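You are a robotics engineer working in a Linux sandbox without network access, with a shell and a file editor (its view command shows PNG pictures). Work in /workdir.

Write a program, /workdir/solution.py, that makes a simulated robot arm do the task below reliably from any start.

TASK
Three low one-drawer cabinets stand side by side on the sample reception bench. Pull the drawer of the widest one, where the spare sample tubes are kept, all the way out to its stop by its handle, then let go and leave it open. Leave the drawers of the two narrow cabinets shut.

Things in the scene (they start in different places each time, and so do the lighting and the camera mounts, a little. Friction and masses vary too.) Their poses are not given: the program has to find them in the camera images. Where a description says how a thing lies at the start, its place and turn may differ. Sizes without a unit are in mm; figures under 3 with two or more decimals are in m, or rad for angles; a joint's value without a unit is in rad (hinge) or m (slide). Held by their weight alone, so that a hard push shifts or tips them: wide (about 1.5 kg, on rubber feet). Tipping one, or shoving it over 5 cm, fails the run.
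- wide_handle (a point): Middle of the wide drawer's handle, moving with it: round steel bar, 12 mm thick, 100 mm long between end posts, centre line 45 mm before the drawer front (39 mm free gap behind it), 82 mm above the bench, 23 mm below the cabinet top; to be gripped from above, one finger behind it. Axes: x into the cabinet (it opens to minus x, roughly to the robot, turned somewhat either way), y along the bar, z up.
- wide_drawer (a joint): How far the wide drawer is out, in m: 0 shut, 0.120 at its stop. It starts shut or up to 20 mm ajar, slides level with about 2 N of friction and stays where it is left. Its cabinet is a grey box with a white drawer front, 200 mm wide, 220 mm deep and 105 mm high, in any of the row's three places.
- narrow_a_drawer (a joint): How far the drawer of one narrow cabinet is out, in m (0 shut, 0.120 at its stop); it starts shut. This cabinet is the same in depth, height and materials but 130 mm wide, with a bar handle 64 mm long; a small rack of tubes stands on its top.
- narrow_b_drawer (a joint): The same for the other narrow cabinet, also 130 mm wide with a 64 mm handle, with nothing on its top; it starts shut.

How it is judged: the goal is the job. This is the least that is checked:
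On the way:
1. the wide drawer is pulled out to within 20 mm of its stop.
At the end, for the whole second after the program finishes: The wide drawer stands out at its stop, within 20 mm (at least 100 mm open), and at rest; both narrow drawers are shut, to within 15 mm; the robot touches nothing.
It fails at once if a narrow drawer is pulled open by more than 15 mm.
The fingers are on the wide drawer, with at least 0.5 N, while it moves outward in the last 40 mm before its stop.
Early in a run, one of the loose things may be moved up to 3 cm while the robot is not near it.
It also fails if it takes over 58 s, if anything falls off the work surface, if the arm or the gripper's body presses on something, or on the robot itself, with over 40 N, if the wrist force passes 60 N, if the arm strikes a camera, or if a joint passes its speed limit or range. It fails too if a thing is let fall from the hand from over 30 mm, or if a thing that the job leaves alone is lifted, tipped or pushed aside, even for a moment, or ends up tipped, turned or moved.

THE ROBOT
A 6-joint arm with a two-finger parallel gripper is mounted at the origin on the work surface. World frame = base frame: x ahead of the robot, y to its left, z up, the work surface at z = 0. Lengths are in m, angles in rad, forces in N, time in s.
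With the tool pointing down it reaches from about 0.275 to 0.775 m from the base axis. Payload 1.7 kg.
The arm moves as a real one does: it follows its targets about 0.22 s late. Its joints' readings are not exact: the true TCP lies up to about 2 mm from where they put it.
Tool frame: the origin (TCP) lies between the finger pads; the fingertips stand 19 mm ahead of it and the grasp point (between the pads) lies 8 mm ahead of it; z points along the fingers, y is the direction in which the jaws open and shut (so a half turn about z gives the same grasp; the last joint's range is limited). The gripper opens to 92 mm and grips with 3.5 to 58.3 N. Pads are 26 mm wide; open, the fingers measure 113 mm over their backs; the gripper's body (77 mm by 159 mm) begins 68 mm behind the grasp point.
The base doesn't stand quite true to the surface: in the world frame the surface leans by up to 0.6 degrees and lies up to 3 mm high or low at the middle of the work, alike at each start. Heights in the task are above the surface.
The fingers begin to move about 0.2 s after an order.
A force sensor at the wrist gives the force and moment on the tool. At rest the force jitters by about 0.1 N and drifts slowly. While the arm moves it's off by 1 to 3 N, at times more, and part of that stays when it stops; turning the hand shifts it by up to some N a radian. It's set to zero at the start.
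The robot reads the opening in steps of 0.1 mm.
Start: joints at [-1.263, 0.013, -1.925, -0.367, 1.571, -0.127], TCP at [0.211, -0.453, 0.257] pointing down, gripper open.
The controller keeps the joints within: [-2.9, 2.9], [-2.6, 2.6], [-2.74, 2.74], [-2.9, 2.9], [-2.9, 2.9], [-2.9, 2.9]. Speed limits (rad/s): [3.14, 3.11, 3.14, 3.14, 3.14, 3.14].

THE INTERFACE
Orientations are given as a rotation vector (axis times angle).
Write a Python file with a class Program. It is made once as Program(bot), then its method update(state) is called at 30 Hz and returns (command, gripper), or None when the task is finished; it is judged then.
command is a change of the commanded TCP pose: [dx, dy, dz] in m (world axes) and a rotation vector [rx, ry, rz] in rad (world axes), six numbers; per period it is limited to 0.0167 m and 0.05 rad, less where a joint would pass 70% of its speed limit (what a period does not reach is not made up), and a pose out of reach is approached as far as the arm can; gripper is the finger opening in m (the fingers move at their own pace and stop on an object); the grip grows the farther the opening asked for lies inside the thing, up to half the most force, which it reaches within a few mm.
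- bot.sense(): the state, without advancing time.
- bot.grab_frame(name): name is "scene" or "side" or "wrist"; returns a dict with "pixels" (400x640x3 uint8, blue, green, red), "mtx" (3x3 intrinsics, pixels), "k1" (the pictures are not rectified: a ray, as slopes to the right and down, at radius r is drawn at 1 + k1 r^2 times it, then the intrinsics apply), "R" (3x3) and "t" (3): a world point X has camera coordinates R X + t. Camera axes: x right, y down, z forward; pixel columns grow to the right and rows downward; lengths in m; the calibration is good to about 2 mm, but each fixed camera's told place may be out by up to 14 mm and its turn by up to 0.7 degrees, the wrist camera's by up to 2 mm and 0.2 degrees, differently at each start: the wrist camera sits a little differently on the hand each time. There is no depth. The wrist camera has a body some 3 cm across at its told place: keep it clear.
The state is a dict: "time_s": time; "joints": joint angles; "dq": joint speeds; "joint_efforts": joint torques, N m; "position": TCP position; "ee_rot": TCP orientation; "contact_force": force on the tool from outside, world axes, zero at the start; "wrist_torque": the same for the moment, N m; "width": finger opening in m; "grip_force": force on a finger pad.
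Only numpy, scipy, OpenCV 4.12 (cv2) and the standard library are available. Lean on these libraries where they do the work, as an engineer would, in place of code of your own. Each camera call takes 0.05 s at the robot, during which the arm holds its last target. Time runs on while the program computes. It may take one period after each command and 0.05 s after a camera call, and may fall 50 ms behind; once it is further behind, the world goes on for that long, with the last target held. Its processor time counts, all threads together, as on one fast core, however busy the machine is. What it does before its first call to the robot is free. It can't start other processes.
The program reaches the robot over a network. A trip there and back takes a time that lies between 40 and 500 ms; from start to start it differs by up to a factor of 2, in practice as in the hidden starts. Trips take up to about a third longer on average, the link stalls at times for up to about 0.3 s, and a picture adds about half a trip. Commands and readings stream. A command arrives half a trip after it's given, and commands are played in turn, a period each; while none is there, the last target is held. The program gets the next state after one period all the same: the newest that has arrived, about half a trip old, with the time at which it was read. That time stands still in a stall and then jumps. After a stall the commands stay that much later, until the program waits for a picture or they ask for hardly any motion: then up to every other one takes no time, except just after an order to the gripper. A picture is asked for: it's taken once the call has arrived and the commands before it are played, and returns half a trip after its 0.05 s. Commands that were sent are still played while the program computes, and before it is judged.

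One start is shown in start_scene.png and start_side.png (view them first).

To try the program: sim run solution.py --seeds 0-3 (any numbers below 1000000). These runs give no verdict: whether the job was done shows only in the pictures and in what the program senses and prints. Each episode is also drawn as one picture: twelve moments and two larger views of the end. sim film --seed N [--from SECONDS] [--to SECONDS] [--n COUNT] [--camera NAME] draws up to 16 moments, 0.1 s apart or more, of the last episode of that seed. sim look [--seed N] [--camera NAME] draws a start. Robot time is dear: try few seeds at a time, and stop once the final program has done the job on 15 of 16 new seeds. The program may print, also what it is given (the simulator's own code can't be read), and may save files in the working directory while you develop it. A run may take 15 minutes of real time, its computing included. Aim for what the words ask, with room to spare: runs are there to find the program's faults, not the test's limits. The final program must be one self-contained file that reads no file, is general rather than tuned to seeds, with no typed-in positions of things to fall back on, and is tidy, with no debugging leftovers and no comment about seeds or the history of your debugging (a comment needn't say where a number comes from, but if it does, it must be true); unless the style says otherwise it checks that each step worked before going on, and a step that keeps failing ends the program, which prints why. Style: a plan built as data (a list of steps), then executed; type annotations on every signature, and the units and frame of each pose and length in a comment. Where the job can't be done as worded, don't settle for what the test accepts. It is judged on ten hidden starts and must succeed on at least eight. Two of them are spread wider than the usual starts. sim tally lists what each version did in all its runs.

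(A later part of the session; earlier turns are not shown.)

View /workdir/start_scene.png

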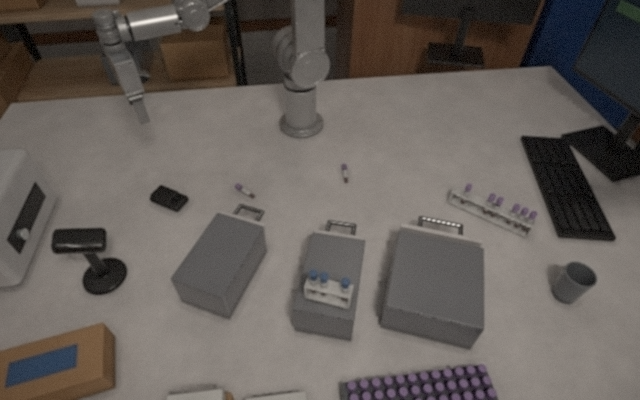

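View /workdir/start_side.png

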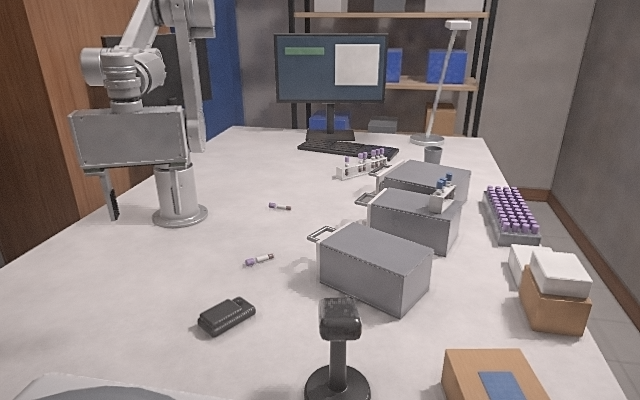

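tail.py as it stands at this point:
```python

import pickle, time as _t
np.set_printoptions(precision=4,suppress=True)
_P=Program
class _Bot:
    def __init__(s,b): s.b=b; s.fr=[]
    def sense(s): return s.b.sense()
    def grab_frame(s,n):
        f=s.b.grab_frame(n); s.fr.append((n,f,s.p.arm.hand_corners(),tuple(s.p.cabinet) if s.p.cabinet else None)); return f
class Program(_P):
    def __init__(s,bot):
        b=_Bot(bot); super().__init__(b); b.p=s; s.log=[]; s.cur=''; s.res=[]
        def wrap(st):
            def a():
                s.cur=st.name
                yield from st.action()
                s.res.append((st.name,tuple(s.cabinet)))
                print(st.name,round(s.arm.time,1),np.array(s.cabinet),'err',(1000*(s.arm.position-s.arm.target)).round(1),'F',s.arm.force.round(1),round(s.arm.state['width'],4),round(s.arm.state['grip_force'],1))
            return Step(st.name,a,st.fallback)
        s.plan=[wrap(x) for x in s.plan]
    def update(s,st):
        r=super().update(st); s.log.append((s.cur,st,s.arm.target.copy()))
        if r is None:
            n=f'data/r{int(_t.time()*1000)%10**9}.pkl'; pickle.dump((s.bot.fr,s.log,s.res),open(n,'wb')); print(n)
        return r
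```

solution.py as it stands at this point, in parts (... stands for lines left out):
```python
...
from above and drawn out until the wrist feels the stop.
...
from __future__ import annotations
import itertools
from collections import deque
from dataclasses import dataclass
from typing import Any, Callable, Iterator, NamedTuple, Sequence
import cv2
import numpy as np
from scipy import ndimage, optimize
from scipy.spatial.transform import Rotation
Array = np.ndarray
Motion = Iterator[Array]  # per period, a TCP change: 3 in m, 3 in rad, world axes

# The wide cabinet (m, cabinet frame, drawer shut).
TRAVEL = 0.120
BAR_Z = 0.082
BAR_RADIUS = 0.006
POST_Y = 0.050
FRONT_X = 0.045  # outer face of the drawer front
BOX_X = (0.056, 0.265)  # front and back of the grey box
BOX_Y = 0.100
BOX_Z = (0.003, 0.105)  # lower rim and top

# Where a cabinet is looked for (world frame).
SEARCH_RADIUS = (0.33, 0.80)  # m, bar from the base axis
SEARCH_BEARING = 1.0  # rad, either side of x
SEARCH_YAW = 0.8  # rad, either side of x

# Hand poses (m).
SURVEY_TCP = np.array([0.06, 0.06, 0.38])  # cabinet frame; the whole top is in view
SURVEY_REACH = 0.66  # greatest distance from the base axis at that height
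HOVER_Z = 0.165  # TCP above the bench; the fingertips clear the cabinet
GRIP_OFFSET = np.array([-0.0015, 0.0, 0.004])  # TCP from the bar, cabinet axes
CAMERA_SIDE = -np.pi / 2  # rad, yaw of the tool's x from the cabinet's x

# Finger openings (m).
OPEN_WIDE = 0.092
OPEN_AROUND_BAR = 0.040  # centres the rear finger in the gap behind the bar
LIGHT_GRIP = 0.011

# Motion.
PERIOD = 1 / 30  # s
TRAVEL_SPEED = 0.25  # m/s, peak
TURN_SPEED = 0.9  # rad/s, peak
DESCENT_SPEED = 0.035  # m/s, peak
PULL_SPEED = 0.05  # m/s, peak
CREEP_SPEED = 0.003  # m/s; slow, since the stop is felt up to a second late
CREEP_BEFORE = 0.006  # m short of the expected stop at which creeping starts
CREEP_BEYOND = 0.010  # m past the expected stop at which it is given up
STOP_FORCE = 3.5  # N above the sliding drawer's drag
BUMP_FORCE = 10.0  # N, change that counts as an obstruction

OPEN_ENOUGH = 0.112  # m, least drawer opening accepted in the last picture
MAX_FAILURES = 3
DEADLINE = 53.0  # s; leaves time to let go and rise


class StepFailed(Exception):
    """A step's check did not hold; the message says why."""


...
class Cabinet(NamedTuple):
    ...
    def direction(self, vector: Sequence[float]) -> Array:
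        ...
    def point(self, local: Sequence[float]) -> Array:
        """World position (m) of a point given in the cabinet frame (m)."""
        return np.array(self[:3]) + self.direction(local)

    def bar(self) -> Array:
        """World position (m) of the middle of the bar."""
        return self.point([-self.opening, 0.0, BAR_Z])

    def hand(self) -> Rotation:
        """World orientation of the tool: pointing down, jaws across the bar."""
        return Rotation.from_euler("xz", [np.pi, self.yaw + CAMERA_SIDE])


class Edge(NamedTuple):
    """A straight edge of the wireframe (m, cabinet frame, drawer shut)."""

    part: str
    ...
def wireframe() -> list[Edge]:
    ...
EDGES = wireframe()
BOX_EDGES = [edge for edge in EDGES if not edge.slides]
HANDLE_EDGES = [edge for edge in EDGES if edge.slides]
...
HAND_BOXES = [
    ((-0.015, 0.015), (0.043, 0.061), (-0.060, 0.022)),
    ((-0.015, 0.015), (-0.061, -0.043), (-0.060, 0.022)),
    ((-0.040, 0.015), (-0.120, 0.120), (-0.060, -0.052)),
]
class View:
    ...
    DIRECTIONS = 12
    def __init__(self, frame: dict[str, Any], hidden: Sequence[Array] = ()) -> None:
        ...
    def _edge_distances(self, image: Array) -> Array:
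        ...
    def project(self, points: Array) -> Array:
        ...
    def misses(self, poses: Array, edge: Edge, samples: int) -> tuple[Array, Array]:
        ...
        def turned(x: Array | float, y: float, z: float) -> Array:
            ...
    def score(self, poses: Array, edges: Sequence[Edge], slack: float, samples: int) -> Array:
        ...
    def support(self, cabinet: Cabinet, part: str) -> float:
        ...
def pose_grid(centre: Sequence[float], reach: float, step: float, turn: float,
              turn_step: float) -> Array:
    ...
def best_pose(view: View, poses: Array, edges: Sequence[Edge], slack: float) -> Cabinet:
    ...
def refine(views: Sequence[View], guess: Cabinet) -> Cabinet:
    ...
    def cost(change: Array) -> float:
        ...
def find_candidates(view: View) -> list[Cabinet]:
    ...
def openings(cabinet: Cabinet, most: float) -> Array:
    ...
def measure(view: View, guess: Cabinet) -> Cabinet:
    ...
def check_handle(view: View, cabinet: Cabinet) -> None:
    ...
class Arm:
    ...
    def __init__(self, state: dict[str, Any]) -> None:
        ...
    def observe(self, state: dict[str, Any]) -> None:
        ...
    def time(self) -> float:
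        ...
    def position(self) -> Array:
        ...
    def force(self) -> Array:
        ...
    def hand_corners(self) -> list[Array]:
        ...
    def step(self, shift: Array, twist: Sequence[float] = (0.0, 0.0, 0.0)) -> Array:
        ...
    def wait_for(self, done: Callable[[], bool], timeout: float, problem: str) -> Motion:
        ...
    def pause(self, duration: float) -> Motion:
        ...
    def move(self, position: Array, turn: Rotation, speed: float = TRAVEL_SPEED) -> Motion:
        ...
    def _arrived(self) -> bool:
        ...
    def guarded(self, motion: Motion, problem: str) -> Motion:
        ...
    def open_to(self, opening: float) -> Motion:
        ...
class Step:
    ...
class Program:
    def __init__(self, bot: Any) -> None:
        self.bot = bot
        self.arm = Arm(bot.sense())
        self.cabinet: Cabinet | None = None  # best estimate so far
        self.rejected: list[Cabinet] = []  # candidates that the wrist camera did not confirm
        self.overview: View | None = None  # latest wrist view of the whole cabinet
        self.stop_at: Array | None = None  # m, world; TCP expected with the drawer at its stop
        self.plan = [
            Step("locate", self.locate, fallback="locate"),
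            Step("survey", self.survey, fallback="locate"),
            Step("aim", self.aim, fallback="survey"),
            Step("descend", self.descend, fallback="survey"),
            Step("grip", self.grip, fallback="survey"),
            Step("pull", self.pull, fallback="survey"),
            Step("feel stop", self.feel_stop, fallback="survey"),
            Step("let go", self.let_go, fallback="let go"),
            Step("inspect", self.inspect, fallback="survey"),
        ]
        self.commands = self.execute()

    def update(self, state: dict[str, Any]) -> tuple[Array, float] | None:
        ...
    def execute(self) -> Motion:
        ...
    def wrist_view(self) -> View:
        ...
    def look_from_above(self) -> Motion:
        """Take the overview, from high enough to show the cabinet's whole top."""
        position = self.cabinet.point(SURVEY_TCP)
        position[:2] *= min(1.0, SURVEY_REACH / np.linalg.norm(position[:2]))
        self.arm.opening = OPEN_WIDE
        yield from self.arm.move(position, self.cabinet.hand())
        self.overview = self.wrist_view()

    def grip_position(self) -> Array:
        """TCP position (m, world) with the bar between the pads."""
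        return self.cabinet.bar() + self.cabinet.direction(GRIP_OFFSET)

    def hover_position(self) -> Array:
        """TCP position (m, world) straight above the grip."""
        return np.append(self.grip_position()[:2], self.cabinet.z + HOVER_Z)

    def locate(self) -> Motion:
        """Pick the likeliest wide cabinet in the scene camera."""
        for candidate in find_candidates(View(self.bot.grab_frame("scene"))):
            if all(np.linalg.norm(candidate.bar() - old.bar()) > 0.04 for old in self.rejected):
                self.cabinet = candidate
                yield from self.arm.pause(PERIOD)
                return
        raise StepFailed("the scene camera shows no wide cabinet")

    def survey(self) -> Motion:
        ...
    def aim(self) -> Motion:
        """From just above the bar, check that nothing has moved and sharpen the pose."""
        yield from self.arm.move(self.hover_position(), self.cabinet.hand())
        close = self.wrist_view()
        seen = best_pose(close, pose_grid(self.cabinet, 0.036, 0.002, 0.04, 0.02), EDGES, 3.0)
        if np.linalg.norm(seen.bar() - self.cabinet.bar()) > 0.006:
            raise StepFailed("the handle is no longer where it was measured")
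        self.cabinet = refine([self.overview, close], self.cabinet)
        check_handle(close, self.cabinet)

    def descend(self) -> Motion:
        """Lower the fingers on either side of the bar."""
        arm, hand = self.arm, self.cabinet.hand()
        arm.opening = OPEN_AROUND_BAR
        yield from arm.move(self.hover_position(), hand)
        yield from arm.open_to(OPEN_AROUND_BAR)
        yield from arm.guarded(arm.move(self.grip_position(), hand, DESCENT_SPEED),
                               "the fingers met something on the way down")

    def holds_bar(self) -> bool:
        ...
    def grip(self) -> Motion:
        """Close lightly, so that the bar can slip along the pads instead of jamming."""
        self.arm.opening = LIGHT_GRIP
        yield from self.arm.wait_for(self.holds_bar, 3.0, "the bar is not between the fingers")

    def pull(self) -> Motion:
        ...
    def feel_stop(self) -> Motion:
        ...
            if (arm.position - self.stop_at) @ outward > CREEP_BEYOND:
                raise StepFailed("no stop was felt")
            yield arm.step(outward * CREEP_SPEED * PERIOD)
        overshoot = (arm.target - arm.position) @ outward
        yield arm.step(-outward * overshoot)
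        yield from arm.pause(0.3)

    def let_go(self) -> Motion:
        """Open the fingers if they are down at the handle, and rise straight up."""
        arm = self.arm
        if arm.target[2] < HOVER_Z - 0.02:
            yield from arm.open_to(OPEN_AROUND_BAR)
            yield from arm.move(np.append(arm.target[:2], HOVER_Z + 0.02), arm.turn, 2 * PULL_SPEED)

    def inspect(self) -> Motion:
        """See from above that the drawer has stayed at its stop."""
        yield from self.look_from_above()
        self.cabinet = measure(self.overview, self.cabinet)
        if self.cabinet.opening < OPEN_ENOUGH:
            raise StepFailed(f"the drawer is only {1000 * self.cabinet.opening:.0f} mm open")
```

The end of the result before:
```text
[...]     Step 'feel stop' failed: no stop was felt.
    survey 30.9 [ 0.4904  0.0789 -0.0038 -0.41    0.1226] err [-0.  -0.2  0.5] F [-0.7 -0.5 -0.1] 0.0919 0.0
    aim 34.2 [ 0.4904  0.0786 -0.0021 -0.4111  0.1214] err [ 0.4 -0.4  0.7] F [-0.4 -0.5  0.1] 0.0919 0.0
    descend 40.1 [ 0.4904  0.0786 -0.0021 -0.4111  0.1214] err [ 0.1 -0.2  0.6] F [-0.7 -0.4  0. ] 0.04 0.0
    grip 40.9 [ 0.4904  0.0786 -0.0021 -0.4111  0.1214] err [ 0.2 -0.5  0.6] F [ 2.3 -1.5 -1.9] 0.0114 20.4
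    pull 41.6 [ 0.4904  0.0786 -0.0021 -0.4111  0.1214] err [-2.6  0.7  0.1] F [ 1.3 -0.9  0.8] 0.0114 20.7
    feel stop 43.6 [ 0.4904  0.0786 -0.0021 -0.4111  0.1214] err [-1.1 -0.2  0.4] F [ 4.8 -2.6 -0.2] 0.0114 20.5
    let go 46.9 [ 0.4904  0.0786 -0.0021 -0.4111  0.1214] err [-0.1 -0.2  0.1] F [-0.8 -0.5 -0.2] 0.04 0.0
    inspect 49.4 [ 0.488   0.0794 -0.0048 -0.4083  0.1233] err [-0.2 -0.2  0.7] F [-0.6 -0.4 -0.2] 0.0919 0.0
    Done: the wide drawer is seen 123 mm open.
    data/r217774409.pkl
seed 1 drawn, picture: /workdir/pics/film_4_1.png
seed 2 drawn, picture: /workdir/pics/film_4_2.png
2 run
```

```bash
cd /workdir; cat > pl.py <<'E'
import pickle,sys,numpy as np,cv2
import solution as S
def plot(fn,t0=None,t1=None,W=1600,H=360):
    fr,log,res=pickle.load(open(fn,'rb')); c=S.Cabinet(*[r for r in res if r[0]=='aim'][0][1])
    if t0 is None:
        ts=[l[1]['time_s'] for l in log if l[0] in('grip','pull','feel stop','let go')]; t0,t1=ts[0]-1,ts[-1]
    A=np.array([c.direction(v) for v in np.eye(3)])
    L=[l for l in log if t0<=l[1]['time_s']<=t1]
    t=np.array([l[1]['time_s'] for l in L]); F=np.array([A@l[1]['contact_force'] for l in L]); P=np.array([A@(l[1]['position']-c.point([0,0,.086])) for l in L])
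    im=np.full((H,W,3),255,np.uint8); X=(t-t0)/(t1-t0)*W; Y=lambda v:H*0.65-v*H/30
    for v in range(-10,20,5): cv2.line(im,(0,int(Y(v))),(W,int(Y(v))),(200,)*3); cv2.putText(im,str(v),(0,int(Y(v))),0,.4,(0,0,0))
    for s in range(int(t0)+1,int(t1)+1): cv2.putText(im,str(s),(int((s-t0)/(t1-t0)*W),H-3),0,.4,(0,0,0))
    for v,col in [(F[:,0],(0,0,255)),(F[:,1],(0,160,0)),(F[:,2],(255,0,0)),(-P[:,0]*100,(0,0,0)),(np.array([l[1]['grip_force'] for l in L])/2,(200,0,200)),(np.array([l[1]['width'] for l in L])*1000-20,(0,160,200))]:
        cv2.polylines(im,[np.c_[X,Y(v)].astype(np.int32)],False,col,1,cv2.LINE_AA)
    for i in range(1,len(L)):
        if L[i][0]!=L[i-1][0]: cv2.putText(im,'|'+L[i][0],(int(X[i]),12),0,.45,(0,0,0))
    return im
if __name__=='__main__': cv2.imwrite('m.png',np.vstack([plot(f,W=1000,H=300) for f in sys.argv[1:]]))
E
python3 -c "
from pl import *
a,b='data/r217779566.pkl','data/r217774409.pkl'
cv2.imwrite('m.png',np.vstack([plot(a,13,18),plot(a,44,55),plot(b,13,28),plot(b,39,47)]))"
```

View /workdir/m.png

View /workdir/pics/film_4_2.png

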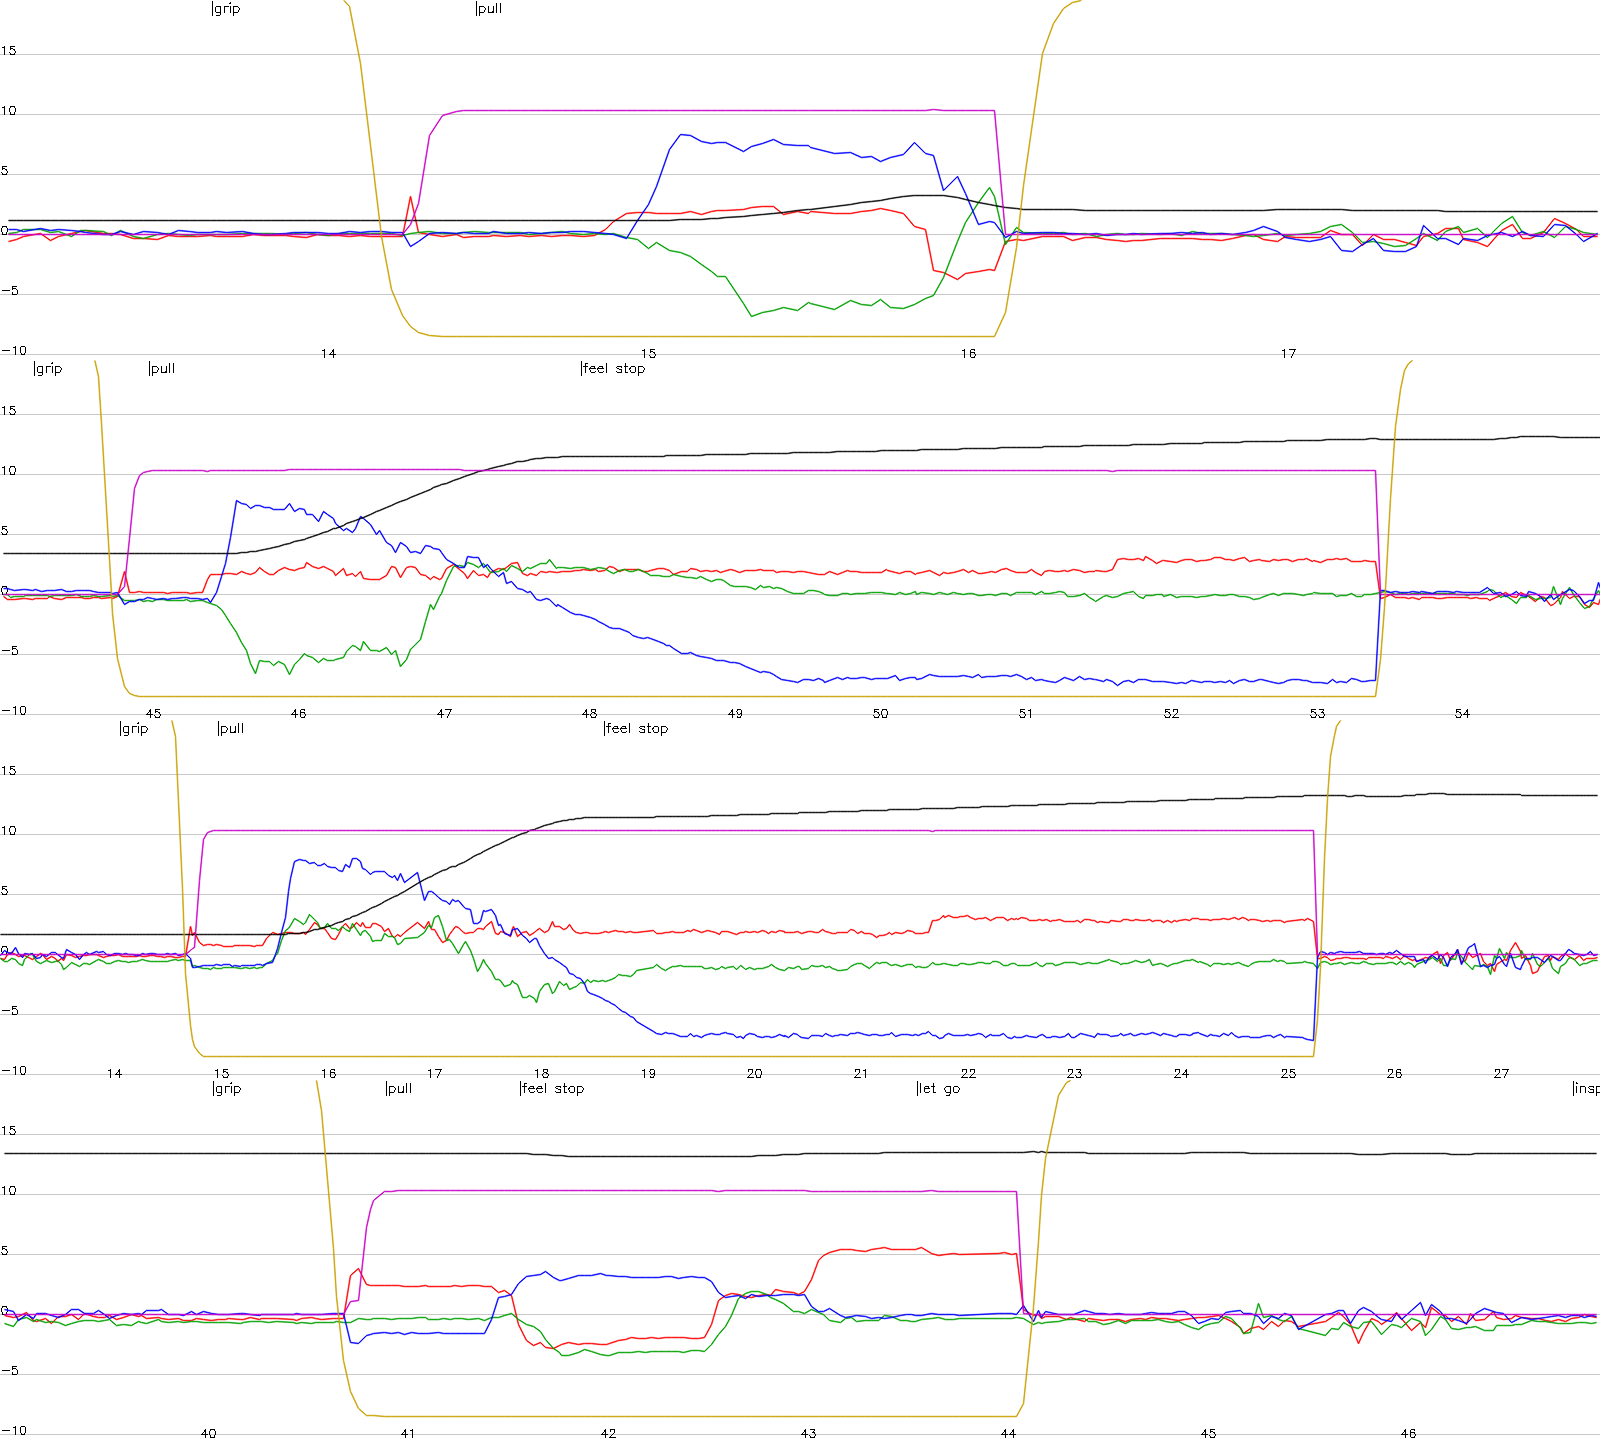

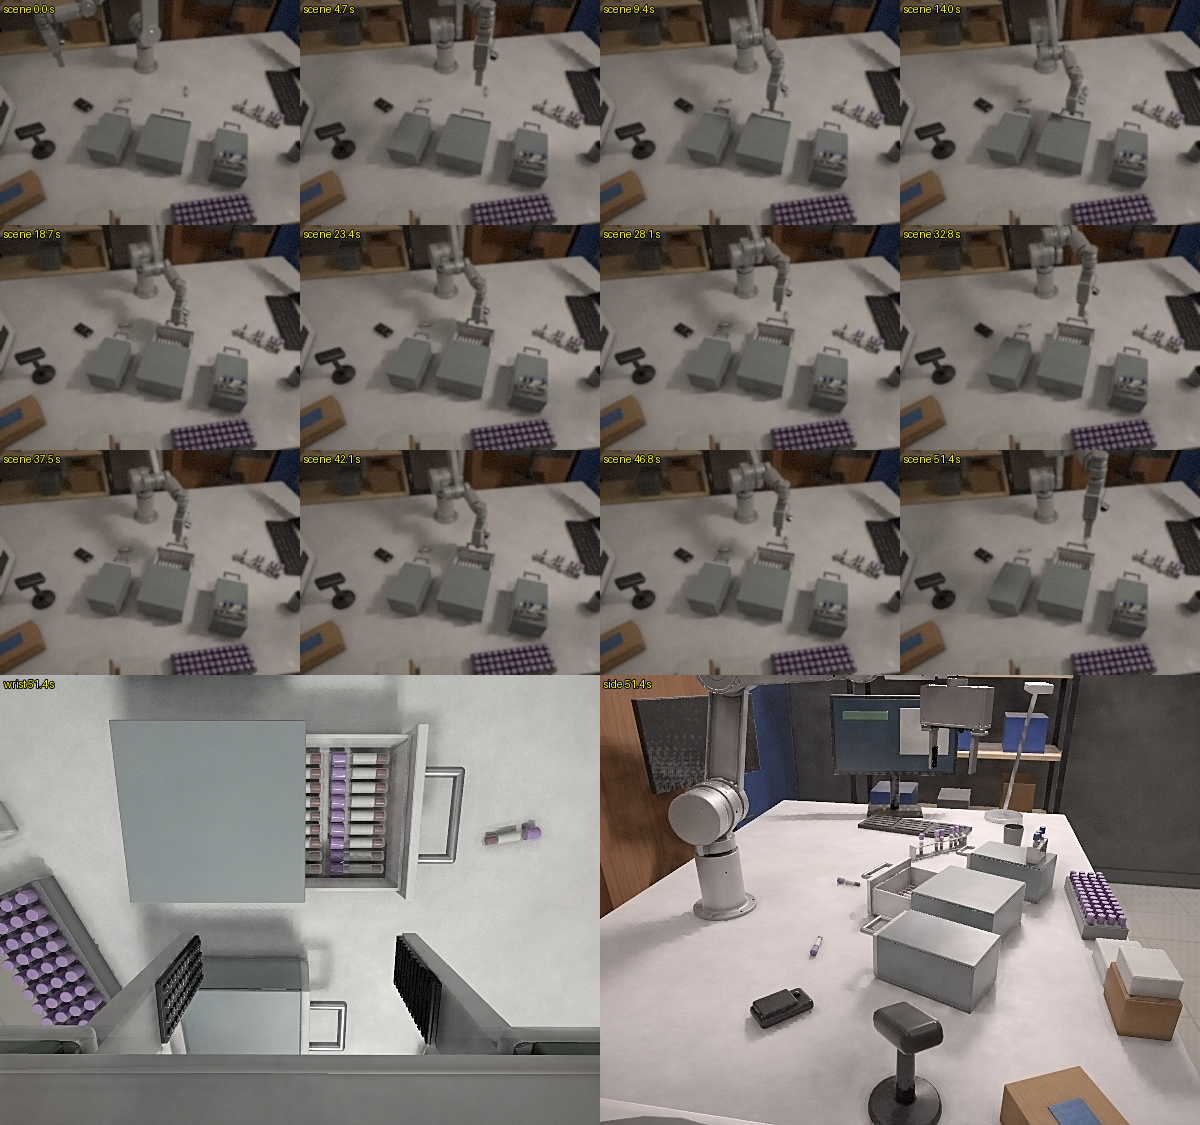

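```bash
cd /workdir; python3 - <<'E'
s=open('solution.py').read()
s=s.replace('''        self.arm.opening = LIGHT_GRIP
''','''        for w in (12.4,12.2,12.1,12.0,11.9,11.8,11.7,11.8,11.9):
            self.arm.opening=w/1000
            yield from self.arm.pause(1.0)
            print(w,self.arm.state['width'],self.arm.state['grip_force'])
''').replace('STOP_FORCE = 3.5','STOP_FORCE = 2.5').replace('CREEP_BEYOND = 0.010','CREEP_BEYOND = 0.004').replace('MAX_FAILURES = 3','MAX_FAILURES = 1').replace('> 1.0\n','> -1.0\n')
open('dbg.py','w').write(s+open('tail.py').read())
E
sim run dbg.py --seeds 1; python3 -c "
from pl import *
import glob,os
cv2.imwrite('m.png',plot(max(glob.glob('data/r*'),key=os.path.getmtime),H=700))"
```

View /workdir/m.png

```text
seed 1: ran (38.03 s, 0.63 s of it while the program computed)
  peaks (forces smoothed over 0.04 s; joint_speed as a share of its limit): {'wrist_N': 5.77, 'joint_speed': 0.29}
  printed:
    locate 0.6 [0.478 0.106 0.    0.3   0.001] err [ 0.1 -0.1  0.2] F [-0.  0.  0.] 0.0919 0.0
    survey 5.6 [ 0.4757  0.1138 -0.0003  0.2784  0.0094] err [-0.1 -0.4  0.6] F [-0.2 -0.2  0. ] 0.0919 0.0
    aim 8.3 [ 0.4756  0.1142 -0.0021  0.2777  0.0098] err [0.2 0.  1. ] F [-0.2  0.1  0.1] 0.0919 0.0
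    descend 13.7 [ 0.4756  0.1142 -0.0021  0.2777  0.0098] err [ 0.1 -0.2  0.6] F [-0.2 -0.1  0.1] 0.04 0.0
    12.4 0.01239 0.9325003623962402
    12.2 0.012272 1.0020120441913605
    12.1 0.012154 1.0021605715155602
    12.0 0.012036 1.0021533071994781
    11.9 0.011918 1.2272285926155746
    11.8 0.011918 2.810204643756151
    11.7 0.0118 4.676800221204758
    11.8 0.011918 2.8074886277318
    11.9 0.011918 1.1899232072755694
    grip 22.9 [ 0.4756  0.1142 -0.0021  0.2777  0.0098] err [ 0.1 -0.2  0.5] F [ 1.3  0.4 -1.1] 0.0119 1.2
    pull 26.6 [ 0.4756  0.1142 -0.0021  0.2777  0.0098] err [ 0.2 -0.3  0.5] F [ 2.  -0.5 -2.6] 0.0119 1.2
    feel stop 30.6 [ 0.4756  0.1142 -0.0021  0.2777  0.0098] err [-1.  -0.3  0.5] F [ 4.6  1.5 -3.1] 0.0119 2.4
    let go 33.7 [ 0.4756  0.1142 -0.0021  0.2777  0.0098] err [-0.  -0.5  0.1] F [-0.4 -0.   0. ] 0.04 0.0
    inspect 36.1 [ 0.4743  0.1137 -0.0005  0.2761  0.122 ] err [-0.2 -0.3  0.6] F [-0.4 -0.2  0.1] 0.0919 0.0
    Done: the wide drawer is seen 122 mm open.
    data/r217875960.pkl
seed 1 drawn, picture: /workdir/pics/film_5_1.png
1 run
```

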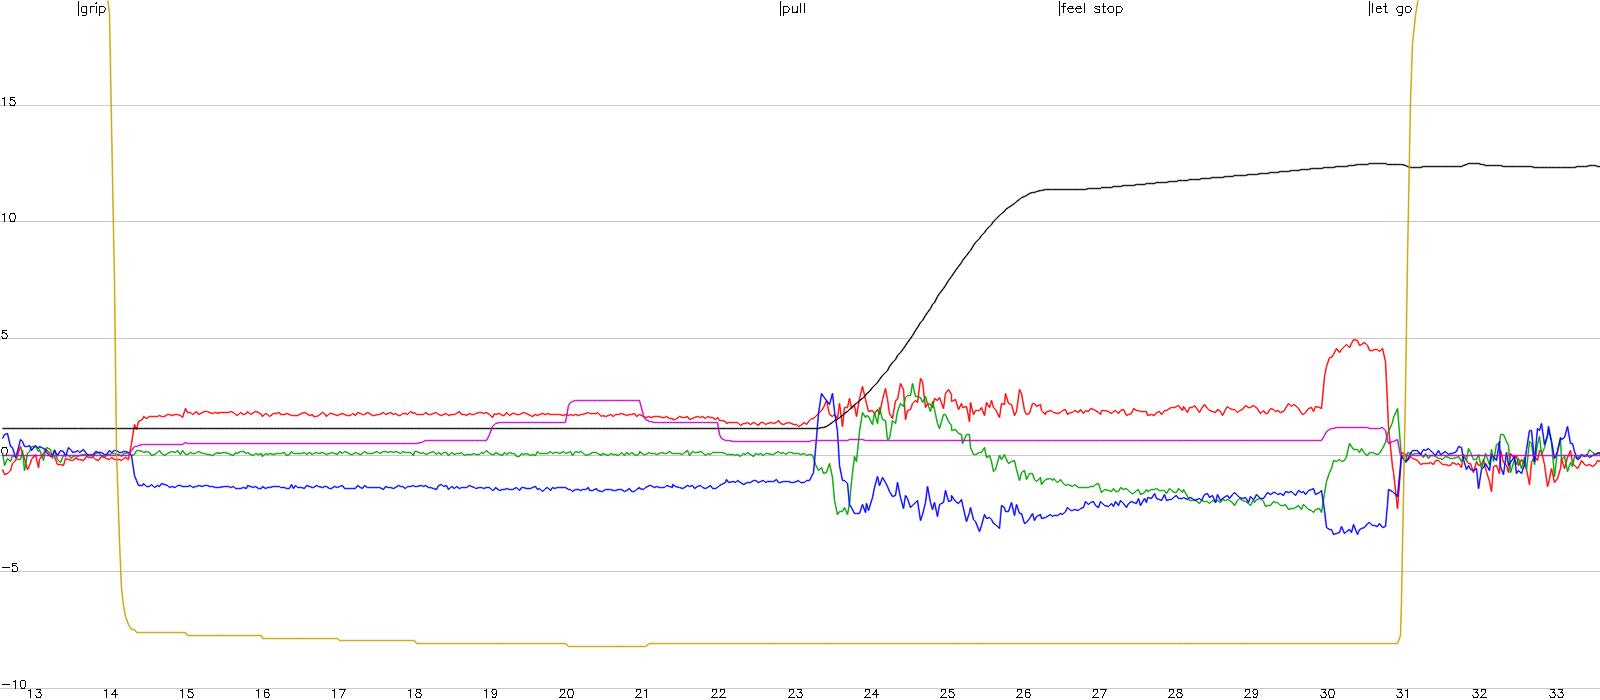

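```bash
cd /workdir; cat > kin.py <<'E'
import pickle,glob,numpy as np
np.set_printoptions(precision=4,suppress=True)
L=[l[1] for f in glob.glob('data/r*') for l in pickle.load(open(f,'rb'))[1]]
q=np.array([s['joints'] for s in L]);p=np.array([s['position'] for s in L])
r=p[:,0]*np.cos(q[:,0])+p[:,1]*np.sin(q[:,0]); o=-p[:,0]*np.sin(q[:,0])+p[:,1]*np.cos(q[:,0]); print(o.mean(),o.std())
def B(q):
    a=q[:,1];b=q[:,1]-q[:,2];z=0*a
    return np.c_[np.sin(a),np.sin(b),np.cos(b),z+1,z],np.c_[np.cos(a),np.cos(b),-np.sin(b),z,z+1]
A=np.vstack(B(q)); k,*_=np.linalg.lstsq(A,np.r_[r,p[:,2]],rcond=None); print(k,(A@k-np.r_[r,p[:,2]]).std())
for q3 in (-2.74,-2.6,-2.5,-2.3):
    Q=np.c_[np.zeros(300),np.linspace(-1,1,300),np.full(300,q3)]; a,b=B(Q); i=np.abs(b@k-0.086).argmin(); print(q3,Q[i],np.hypot(a[i]@k,o.mean()),b[i]@k)
print(q.min(0),q.max(0))
E
python3 kin.py; cat >> meas.py <<'E'
def tri2(obs):
    A=0;b=0
    for i,u,v in obs:
        c,d=ray(f[i],u,v); d/=np.linalg.norm(d); M=np.eye(3)-np.outer(d,d); A=A+M;b=b+M@c
    return np.linalg.solve(A,b)
print('scanner',tri2([(0,190,463),(1,665,570)]),'rack',tri2([(0,948,452),(1,812,270)]))
E
python3 meas.py | tail -1
```

```text
0.06302294712118053 0.0001087703012895366
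[0.3156 0.3139 0.0001 0.1992 0.0549] 0.0004167073064133728
-2.74 [ 0.     -0.0368 -2.74  ] 0.32682420467808554 0.08602363839471289
-2.6 [ 0.     0.097 -2.6  ] 0.37003507952642506 0.08558751921425692
-2.5 [ 0.      0.1706 -2.5   ] 0.40007406183712974 0.08615345798571092
-2.3 [ 0.      0.3043 -2.3   ] 0.45863701479512153 0.08626056215612257
[-1.2628 -0.4227 -2.634  -1.1379  1.5664 -0.1268] [ 0.2351  0.3831 -1.272   0.0623  1.5712  2.151 ]
scanner [ 0.5592 -0.5234  0.1717] rack [0.6656 0.3227 0.1888]
```

```bash
cd /workdir; python3 - <<'E'
s=open('solution.py').read()
def rep(a,b):
    global s
    assert s.count(a)==1,a
    s=s.replace(a,b)
rep('BOX_X = (0.056, 0.265)','BOX_X = (0.058, 0.266)')
rep('''GRIP_OFFSET = np.array([-0.0015, 0.0, 0.004])  # TCP from the bar, cabinet axes
''','''GRIP_DEPTH = 0.004  # bar ahead of the TCP, along the fingers
GRIP_BIAS = 0.0015  # outward, so that closing never shoves a shut drawer inward
''')
rep('''from the cabinet's x
''','''from the cabinet's x

# Close to the base the elbow would fold to its limit, so the hand leans away from it.
UPRIGHT_RADIUS = 0.370  # m, bar from the base axis; leaning starts inside this
LEAN_RATE = 4.0  # rad per m inside that radius
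LEAN_MOST = 0.25  # rad; the gripper's body still clears the drawer
''')
rep('''OPEN_AROUND_BAR = 0.040  # centres the rear finger in the gap behind the bar
LIGHT_GRIP = 0.011
''','''OPEN_AROUND_BAR = 0.038  # the rear finger is about midway between bar and drawer front

# A firm grip would let the stiff arm lift or rock the light cabinet; in a light
# one the bar slips along the pads instead.
GRIP_FORCE = 1.8  # N
GRIP_TOLERANCE = 0.6  # N
GRIP_STIFFNESS = 17e3  # N per m of opening asked for inside the bar
''')
rep('CREEP_SPEED = 0.003','CREEP_SPEED = 0.002')
rep('CREEP_BEFORE = 0.006','CREEP_BEFORE = 0.005')
rep('CREEP_BEYOND = 0.010  # m past the expected stop at which it is given up','CREEP_BEYOND = 0.005  # m past the expected stop at which creeping ends')
rep('STOP_FORCE = 3.5','STOP_FORCE = 1.4')
rep('OPEN_ENOUGH = 0.112','OPEN_ENOUGH = 0.115')
rep('DEADLINE = 53.0','DEADLINE = 52.0')
rep('''    def hand(self) -> Rotation:
        """World orientation of the tool: pointing down, jaws across the bar."""
        return Rotation.from_euler("xz", [np.pi, self.yaw + CAMERA_SIDE])
''','''    def hand(self, lean: float = 0.0) -> Rotation:
        """World orientation of the tool: pointing down with the jaws across the bar,
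        then turned about the bar by `lean` (rad), the wrist towards the cabinet."""
        down = Rotation.from_euler("xz", [np.pi, self.yaw + CAMERA_SIDE])
        return Rotation.from_rotvec(self.direction([0.0, lean, 0.0])) * down

    def grasp(self) -> tuple[Array, Rotation]:
        """World TCP position (m) and orientation with the bar between the pads."""
        inside = UPRIGHT_RADIUS - np.linalg.norm(self.bar()[:2])
        hand = self.hand(float(np.clip(LEAN_RATE * inside, 0.0, LEAN_MOST)))
        return self.bar() - hand.apply([0.0, 0.0, GRIP_DEPTH]), hand
''')
rep('''        self.stop_at: Array | None = None  # m, world; TCP expected with the drawer at its stop
''','')
a=s.index('    def grip_position'); b=s.index('    def locate')
s=s[:a]+'''    def approach(self, above: bool) -> tuple[Array, Rotation]:
        """World TCP position (m) and orientation around the bar, or straight above it."""
        position, hand = self.cabinet._replace(opening=self.cabinet.opening + GRIP_BIAS).grasp()
        if above:
            position[2] = self.cabinet.z + HOVER_Z
        return position, hand

'''+s[b:]
rep('self.arm.move(self.hover_position(), self.cabinet.hand())','self.arm.move(*self.approach(above=True))')
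a=s.index('        arm, hand = self.arm, self.cabinet.hand()'); b=s.index('    def let_go')
s=s[:a]+'''        arm = self.arm
        arm.opening = OPEN_AROUND_BAR
        yield from arm.move(*self.approach(above=True))
        yield from arm.open_to(OPEN_AROUND_BAR)
        yield from arm.guarded(arm.move(*self.approach(above=False), DESCENT_SPEED),
                               "the fingers met something on the way down")

    def grip(self) -> Motion:
        """Close on the bar and trim the opening until the grip is light."""
        arm = self.arm
        yield from arm.open_to(2 * BAR_RADIUS - 0.00015)
        for _ in range(5):
            excess = arm.state["grip_force"] - GRIP_FORCE
            if abs(excess) < GRIP_TOLERANCE:
                return
            arm.opening += excess / GRIP_STIFFNESS
            yield from arm.pause(1.0)
        raise StepFailed("the bar is not held lightly between the fingers")

    def pull(self) -> Motion:
        """Draw the drawer out to a little short of its stop."""
        arm = self.arm
        goal = self.cabinet._replace(opening=TRAVEL - CREEP_BEFORE)
        yield from arm.guarded(arm.move(*goal.grasp(), PULL_SPEED), "the drawer is stuck")
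        yield from arm.wait_for(lambda: arm.state["grip_force"] > 0.3, 1.0,
                                "the bar slipped out of the fingers")

    def feel_stop(self) -> Motion:
        """Creep on until the stop pulls back, but not so far as to drag the cabinet along."""
        arm, outward = self.arm, self.cabinet.direction([-1.0, 0.0, 0.0])
        baseline, start = arm.force, arm.target
        while (baseline - arm.force) @ outward < STOP_FORCE:
            if (arm.position - start) @ outward > CREEP_BEFORE + CREEP_BEYOND:
                print("No stop was felt; the last picture decides whether the drawer is out.")
                return
            yield arm.step(outward * CREEP_SPEED * PERIOD)

'''+s[b:]
open('solution.py','w').write(s)
t=open('tail.py').read()
t=t.replace("                print(st.name,","                if st.name in('survey','inspect'): print('   sup',[round(s.overview.support(s.cabinet,p),2) for p in ('top front','top back','top left','top right','bar','left post','right post')])\n                if st.name!='locate': print(st.name,")
t=t.replace("open(n,'wb')); print(n)","open(n,'wb')); print(n,'q3min',min(l[1]['joints'][2] for l in s.log))")
open('tail.py','w').write(t)
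E
cat solution.py tail.py > dbg.py; mkdir -p old; mv data/r* old/; sim run dbg.py --seeds 9,19,14,7 2>&1 || true
```

```text
seed 9: ran (30.37 s, 0.72 s of it while the program computed)
  peaks (forces smoothed over 0.04 s; joint_speed as a share of its limit): {'wrist_N': 5.04, 'joint_speed': 0.27}
  printed:
       sup [0.97, 0.97, 0.93, 1.0, 1.0, 1.0, 1.0]
    survey 4.5 [ 0.4137 -0.1746  0.0011 -0.1664  0.005 ] err [-0.2 -0.4  0.5] F [-0.6 -0.6 -0. ] 0.0919 0.0
    aim 7.8 [ 0.4139 -0.1735 -0.0008 -0.1643  0.0052] err [ 0.3 -0.1  1. ] F [-0.7 -0.7 -0. ] 0.0919 0.0
    descend 13.8 [ 0.4139 -0.1735 -0.0008 -0.1643  0.0052] err [ 0.1 -0.2  0.6] F [-0.5 -0.8 -0.2] 0.038 0.0
    grip 14.8 [ 0.4139 -0.1735 -0.0008 -0.1643  0.0052] err [ 0.1 -0.2  0.6] F [ 1.6 -0.9 -1.3] 0.0119 1.9
    pull 19.0 [ 0.4139 -0.1735 -0.0008 -0.1643  0.0052] err [ 0.2 -0.3  0.6] F [ 1.8  0.3 -2.7] 0.0119 2.0
    feel stop 21.9 [ 0.4139 -0.1735 -0.0008 -0.1643  0.0052] err [ 1.6 -0.5  0.5] F [ 3.2 -1.  -3.3] 0.0119 2.3
    let go 25.5 [ 0.4139 -0.1735 -0.0008 -0.1643  0.0052] err [-0.1 -0.2  0.2] F [-0.6 -0.8 -0.2] 0.038 0.0
       sup [0.87, 1.0, 1.0, 1.0, 0.97, 0.92, 1.0]
    inspect 28.0 [ 0.4113 -0.1744 -0.004  -0.1605  0.1208] err [-0.3 -0.3  0.5] F [-0.8 -0.9 -0.3] 0.0919 0.0
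    Done: the wide drawer is seen 121 mm open.
    data/r218016055.pkl q3min -2.618387983765652
seed 19: ran (30.49 s, 0.68 s of it while the program computed)
  peaks (forces smoothed over 0.04 s; joint_speed as a share of its limit): {'wrist_N': 4.86, 'joint_speed': 0.27}
  printed:
       sup [1.0, 1.0, 1.0, 1.0, 1.0, 1.0, 1.0]
    survey 6.3 [ 0.3758  0.2438 -0.0016  0.2575  0.0125] err [-0.  -0.4  0.6] F [ 0.1 -0.  -0.3] 0.0919 0.0
    aim 9.1 [ 0.3751  0.2449 -0.0009  0.2537  0.0125] err [0.2 0.  0.9] F [-0.1  0.1 -0.2] 0.0919 0.0
    descend 14.7 [ 0.3751  0.2449 -0.0009  0.2537  0.0125] err [ 0.1 -0.2  0.6] F [ 0.   0.  -0.1] 0.038 0.0
    grip 15.6 [ 0.3751  0.2449 -0.0009  0.2537  0.0125] err [ 0.1 -0.2  0.5] F [ 1.4  0.4 -1. ] 0.0119 1.6
    pull 19.4 [ 0.3751  0.2449 -0.0009  0.2537  0.0125] err [ 0.2 -0.2  0.6] F [ 2.6 -1.1 -1.2] 0.0119 1.9
    feel stop 22.9 [ 0.3751  0.2449 -0.0009  0.2537  0.0125] err [1.1 0.1 0.6] F [ 4.   0.2 -1.7] 0.0119 2.3
    let go 26.1 [ 0.3751  0.2449 -0.0009  0.2537  0.0125] err [-0.1 -0.2  0.2] F [ 0.1  0.1 -0.2] 0.038 0.0
       sup [0.97, 1.0, 1.0, 1.0, 0.98, 1.0, 1.0]
    inspect 28.6 [ 0.3742  0.2443 -0.0017  0.2554  0.1199] err [-0.1 -0.4  0.5] F [ 0.1 -0.1 -0.2] 0.0919 0.0
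    Done: the wide drawer is seen 120 mm open.
    data/r218017359.pkl q3min -2.6231395146988383
seed 14: ran (30.5 s, 0.72 s of it while the program computed)
  peaks (forces smoothed over 0.04 s; joint_speed as a share of its limit): {'wrist_N': 6.49, 'joint_speed': 0.33}
  printed:
       sup [1.0, 1.0, 1.0, 1.0, 1.0, 0.75, 0.98]
    survey 6.9 [ 0.5392  0.3466 -0.0016  0.0307  0.0195] err [-0.1 -0.4  0.7] F [-0.1  0.2 -0.2] 0.0919 0.0
    aim 9.7 [ 0.539   0.3473 -0.002   0.0286  0.0205] err [0.1 0.  1.1] F [-0.2  0.3  0. ] 0.0919 0.0
    descend 15.1 [ 0.539   0.3473 -0.002   0.0286  0.0205] err [ 0.1 -0.2  0.7] F [-0.2 -0.1  0.2] 0.038 0.0
    grip 16.0 [ 0.539   0.3473 -0.002   0.0286  0.0205] err [ 0.2 -0.3  0.6] F [ 1.9 -0.2 -0.5] 0.0119 1.9
    pull 19.6 [ 0.539   0.3473 -0.002   0.0286  0.0205] err [ 0.2 -0.2  0.6] F [ 2.1 -1.2 -3.3] 0.0119 2.0
    feel stop 23.1 [ 0.539   0.3473 -0.002   0.0286  0.0205] err [ 1.2 -0.2  0.6] F [ 3.6 -0.6 -2.9] 0.0119 2.6
    let go 26.2 [ 0.539   0.3473 -0.002   0.0286  0.0205] err [-0.1 -0.3  0.1] F [-0.1  0.1 -0.1] 0.038 0.0
       sup [1.0, 1.0, 0.95, 1.0, 1.0, 0.85, 1.0]
    inspect 28.6 [ 0.538   0.3467 -0.0019  0.0318  0.1204] err [-0.1 -0.2  0.8] F [-0.2  0.1 -0. ] 0.0919 0.0
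    Done: the wide drawer is seen 120 mm open.
    data/r218016490.pkl q3min -2.1797340972348334
seed 7: ran (28.05 s, 0.74 s of it while the program computed)
  peaks (forces smoothed over 0.04 s; joint_speed as a share of its limit): {'wrist_N': 5.43, 'joint_speed': 0.25}
  printed:
       sup [1.0, 0.96, 1.0, 0.0, 1.0, 1.0, 0.97]
    survey 4.3 [ 0.605  -0.3446  0.0002  0.0371  0.0167] err [-0.2 -0.3  0.9] F [-0.1 -0.6 -0. ] 0.0919 0.0
    aim 7.0 [ 0.6057 -0.3442 -0.      0.0377  0.0162] err [ 0.3 -0.   1.3] F [ 0.1 -0.5  0.2] 0.0919 0.0
    descend 12.6 [ 0.6057 -0.3442 -0.      0.0377  0.0162] err [ 0.  -0.2  0.7] F [-0.1 -0.5  0. ] 0.038 0.0
    grip 13.4 [ 0.6057 -0.3442 -0.      0.0377  0.0162] err [ 0.2 -0.1  0.6] F [ 2.  -1.3 -0.7] 0.0119 1.7
    pull 17.2 [ 0.6057 -0.3442 -0.      0.0377  0.0162] err [ 0.1 -0.3  0.6] F [ 2.3  0.3 -2.9] 0.0119 2.1
    feel stop 20.7 [ 0.6057 -0.3442 -0.      0.0377  0.0162] err [ 1.3 -0.1  0.6] F [ 3.9 -1.3 -3.5] 0.0119 2.4
    let go 23.7 [ 0.6057 -0.3442 -0.      0.0377  0.0162] err [-0.  -0.1  0. ] F [ 0.1 -0.5 -0.2] 0.038 0.0
       sup [1.0, 0.97, 1.0, 0.0, 1.0, 0.98, 0.98]
    inspect 26.1 [ 0.6042 -0.3444 -0.0012  0.0407  0.1206] err [-0.1 -0.2  0.8] F [ 0.  -0.5 -0.1] 0.0919 0.0
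    Done: the wide drawer is seen 121 mm open.
    data/r218014630.pkl q3min -1.9260067476845744
seed 7 drawn, picture: /workdir/pics/film_9_7.png
seed 9 drawn, picture: /workdir/pics/film_9_9.png
seed 14 drawn, picture: /workdir/pics/film_9_14.png
seed 19 drawn, picture: /workdir/pics/film_9_19.png
4 run
```

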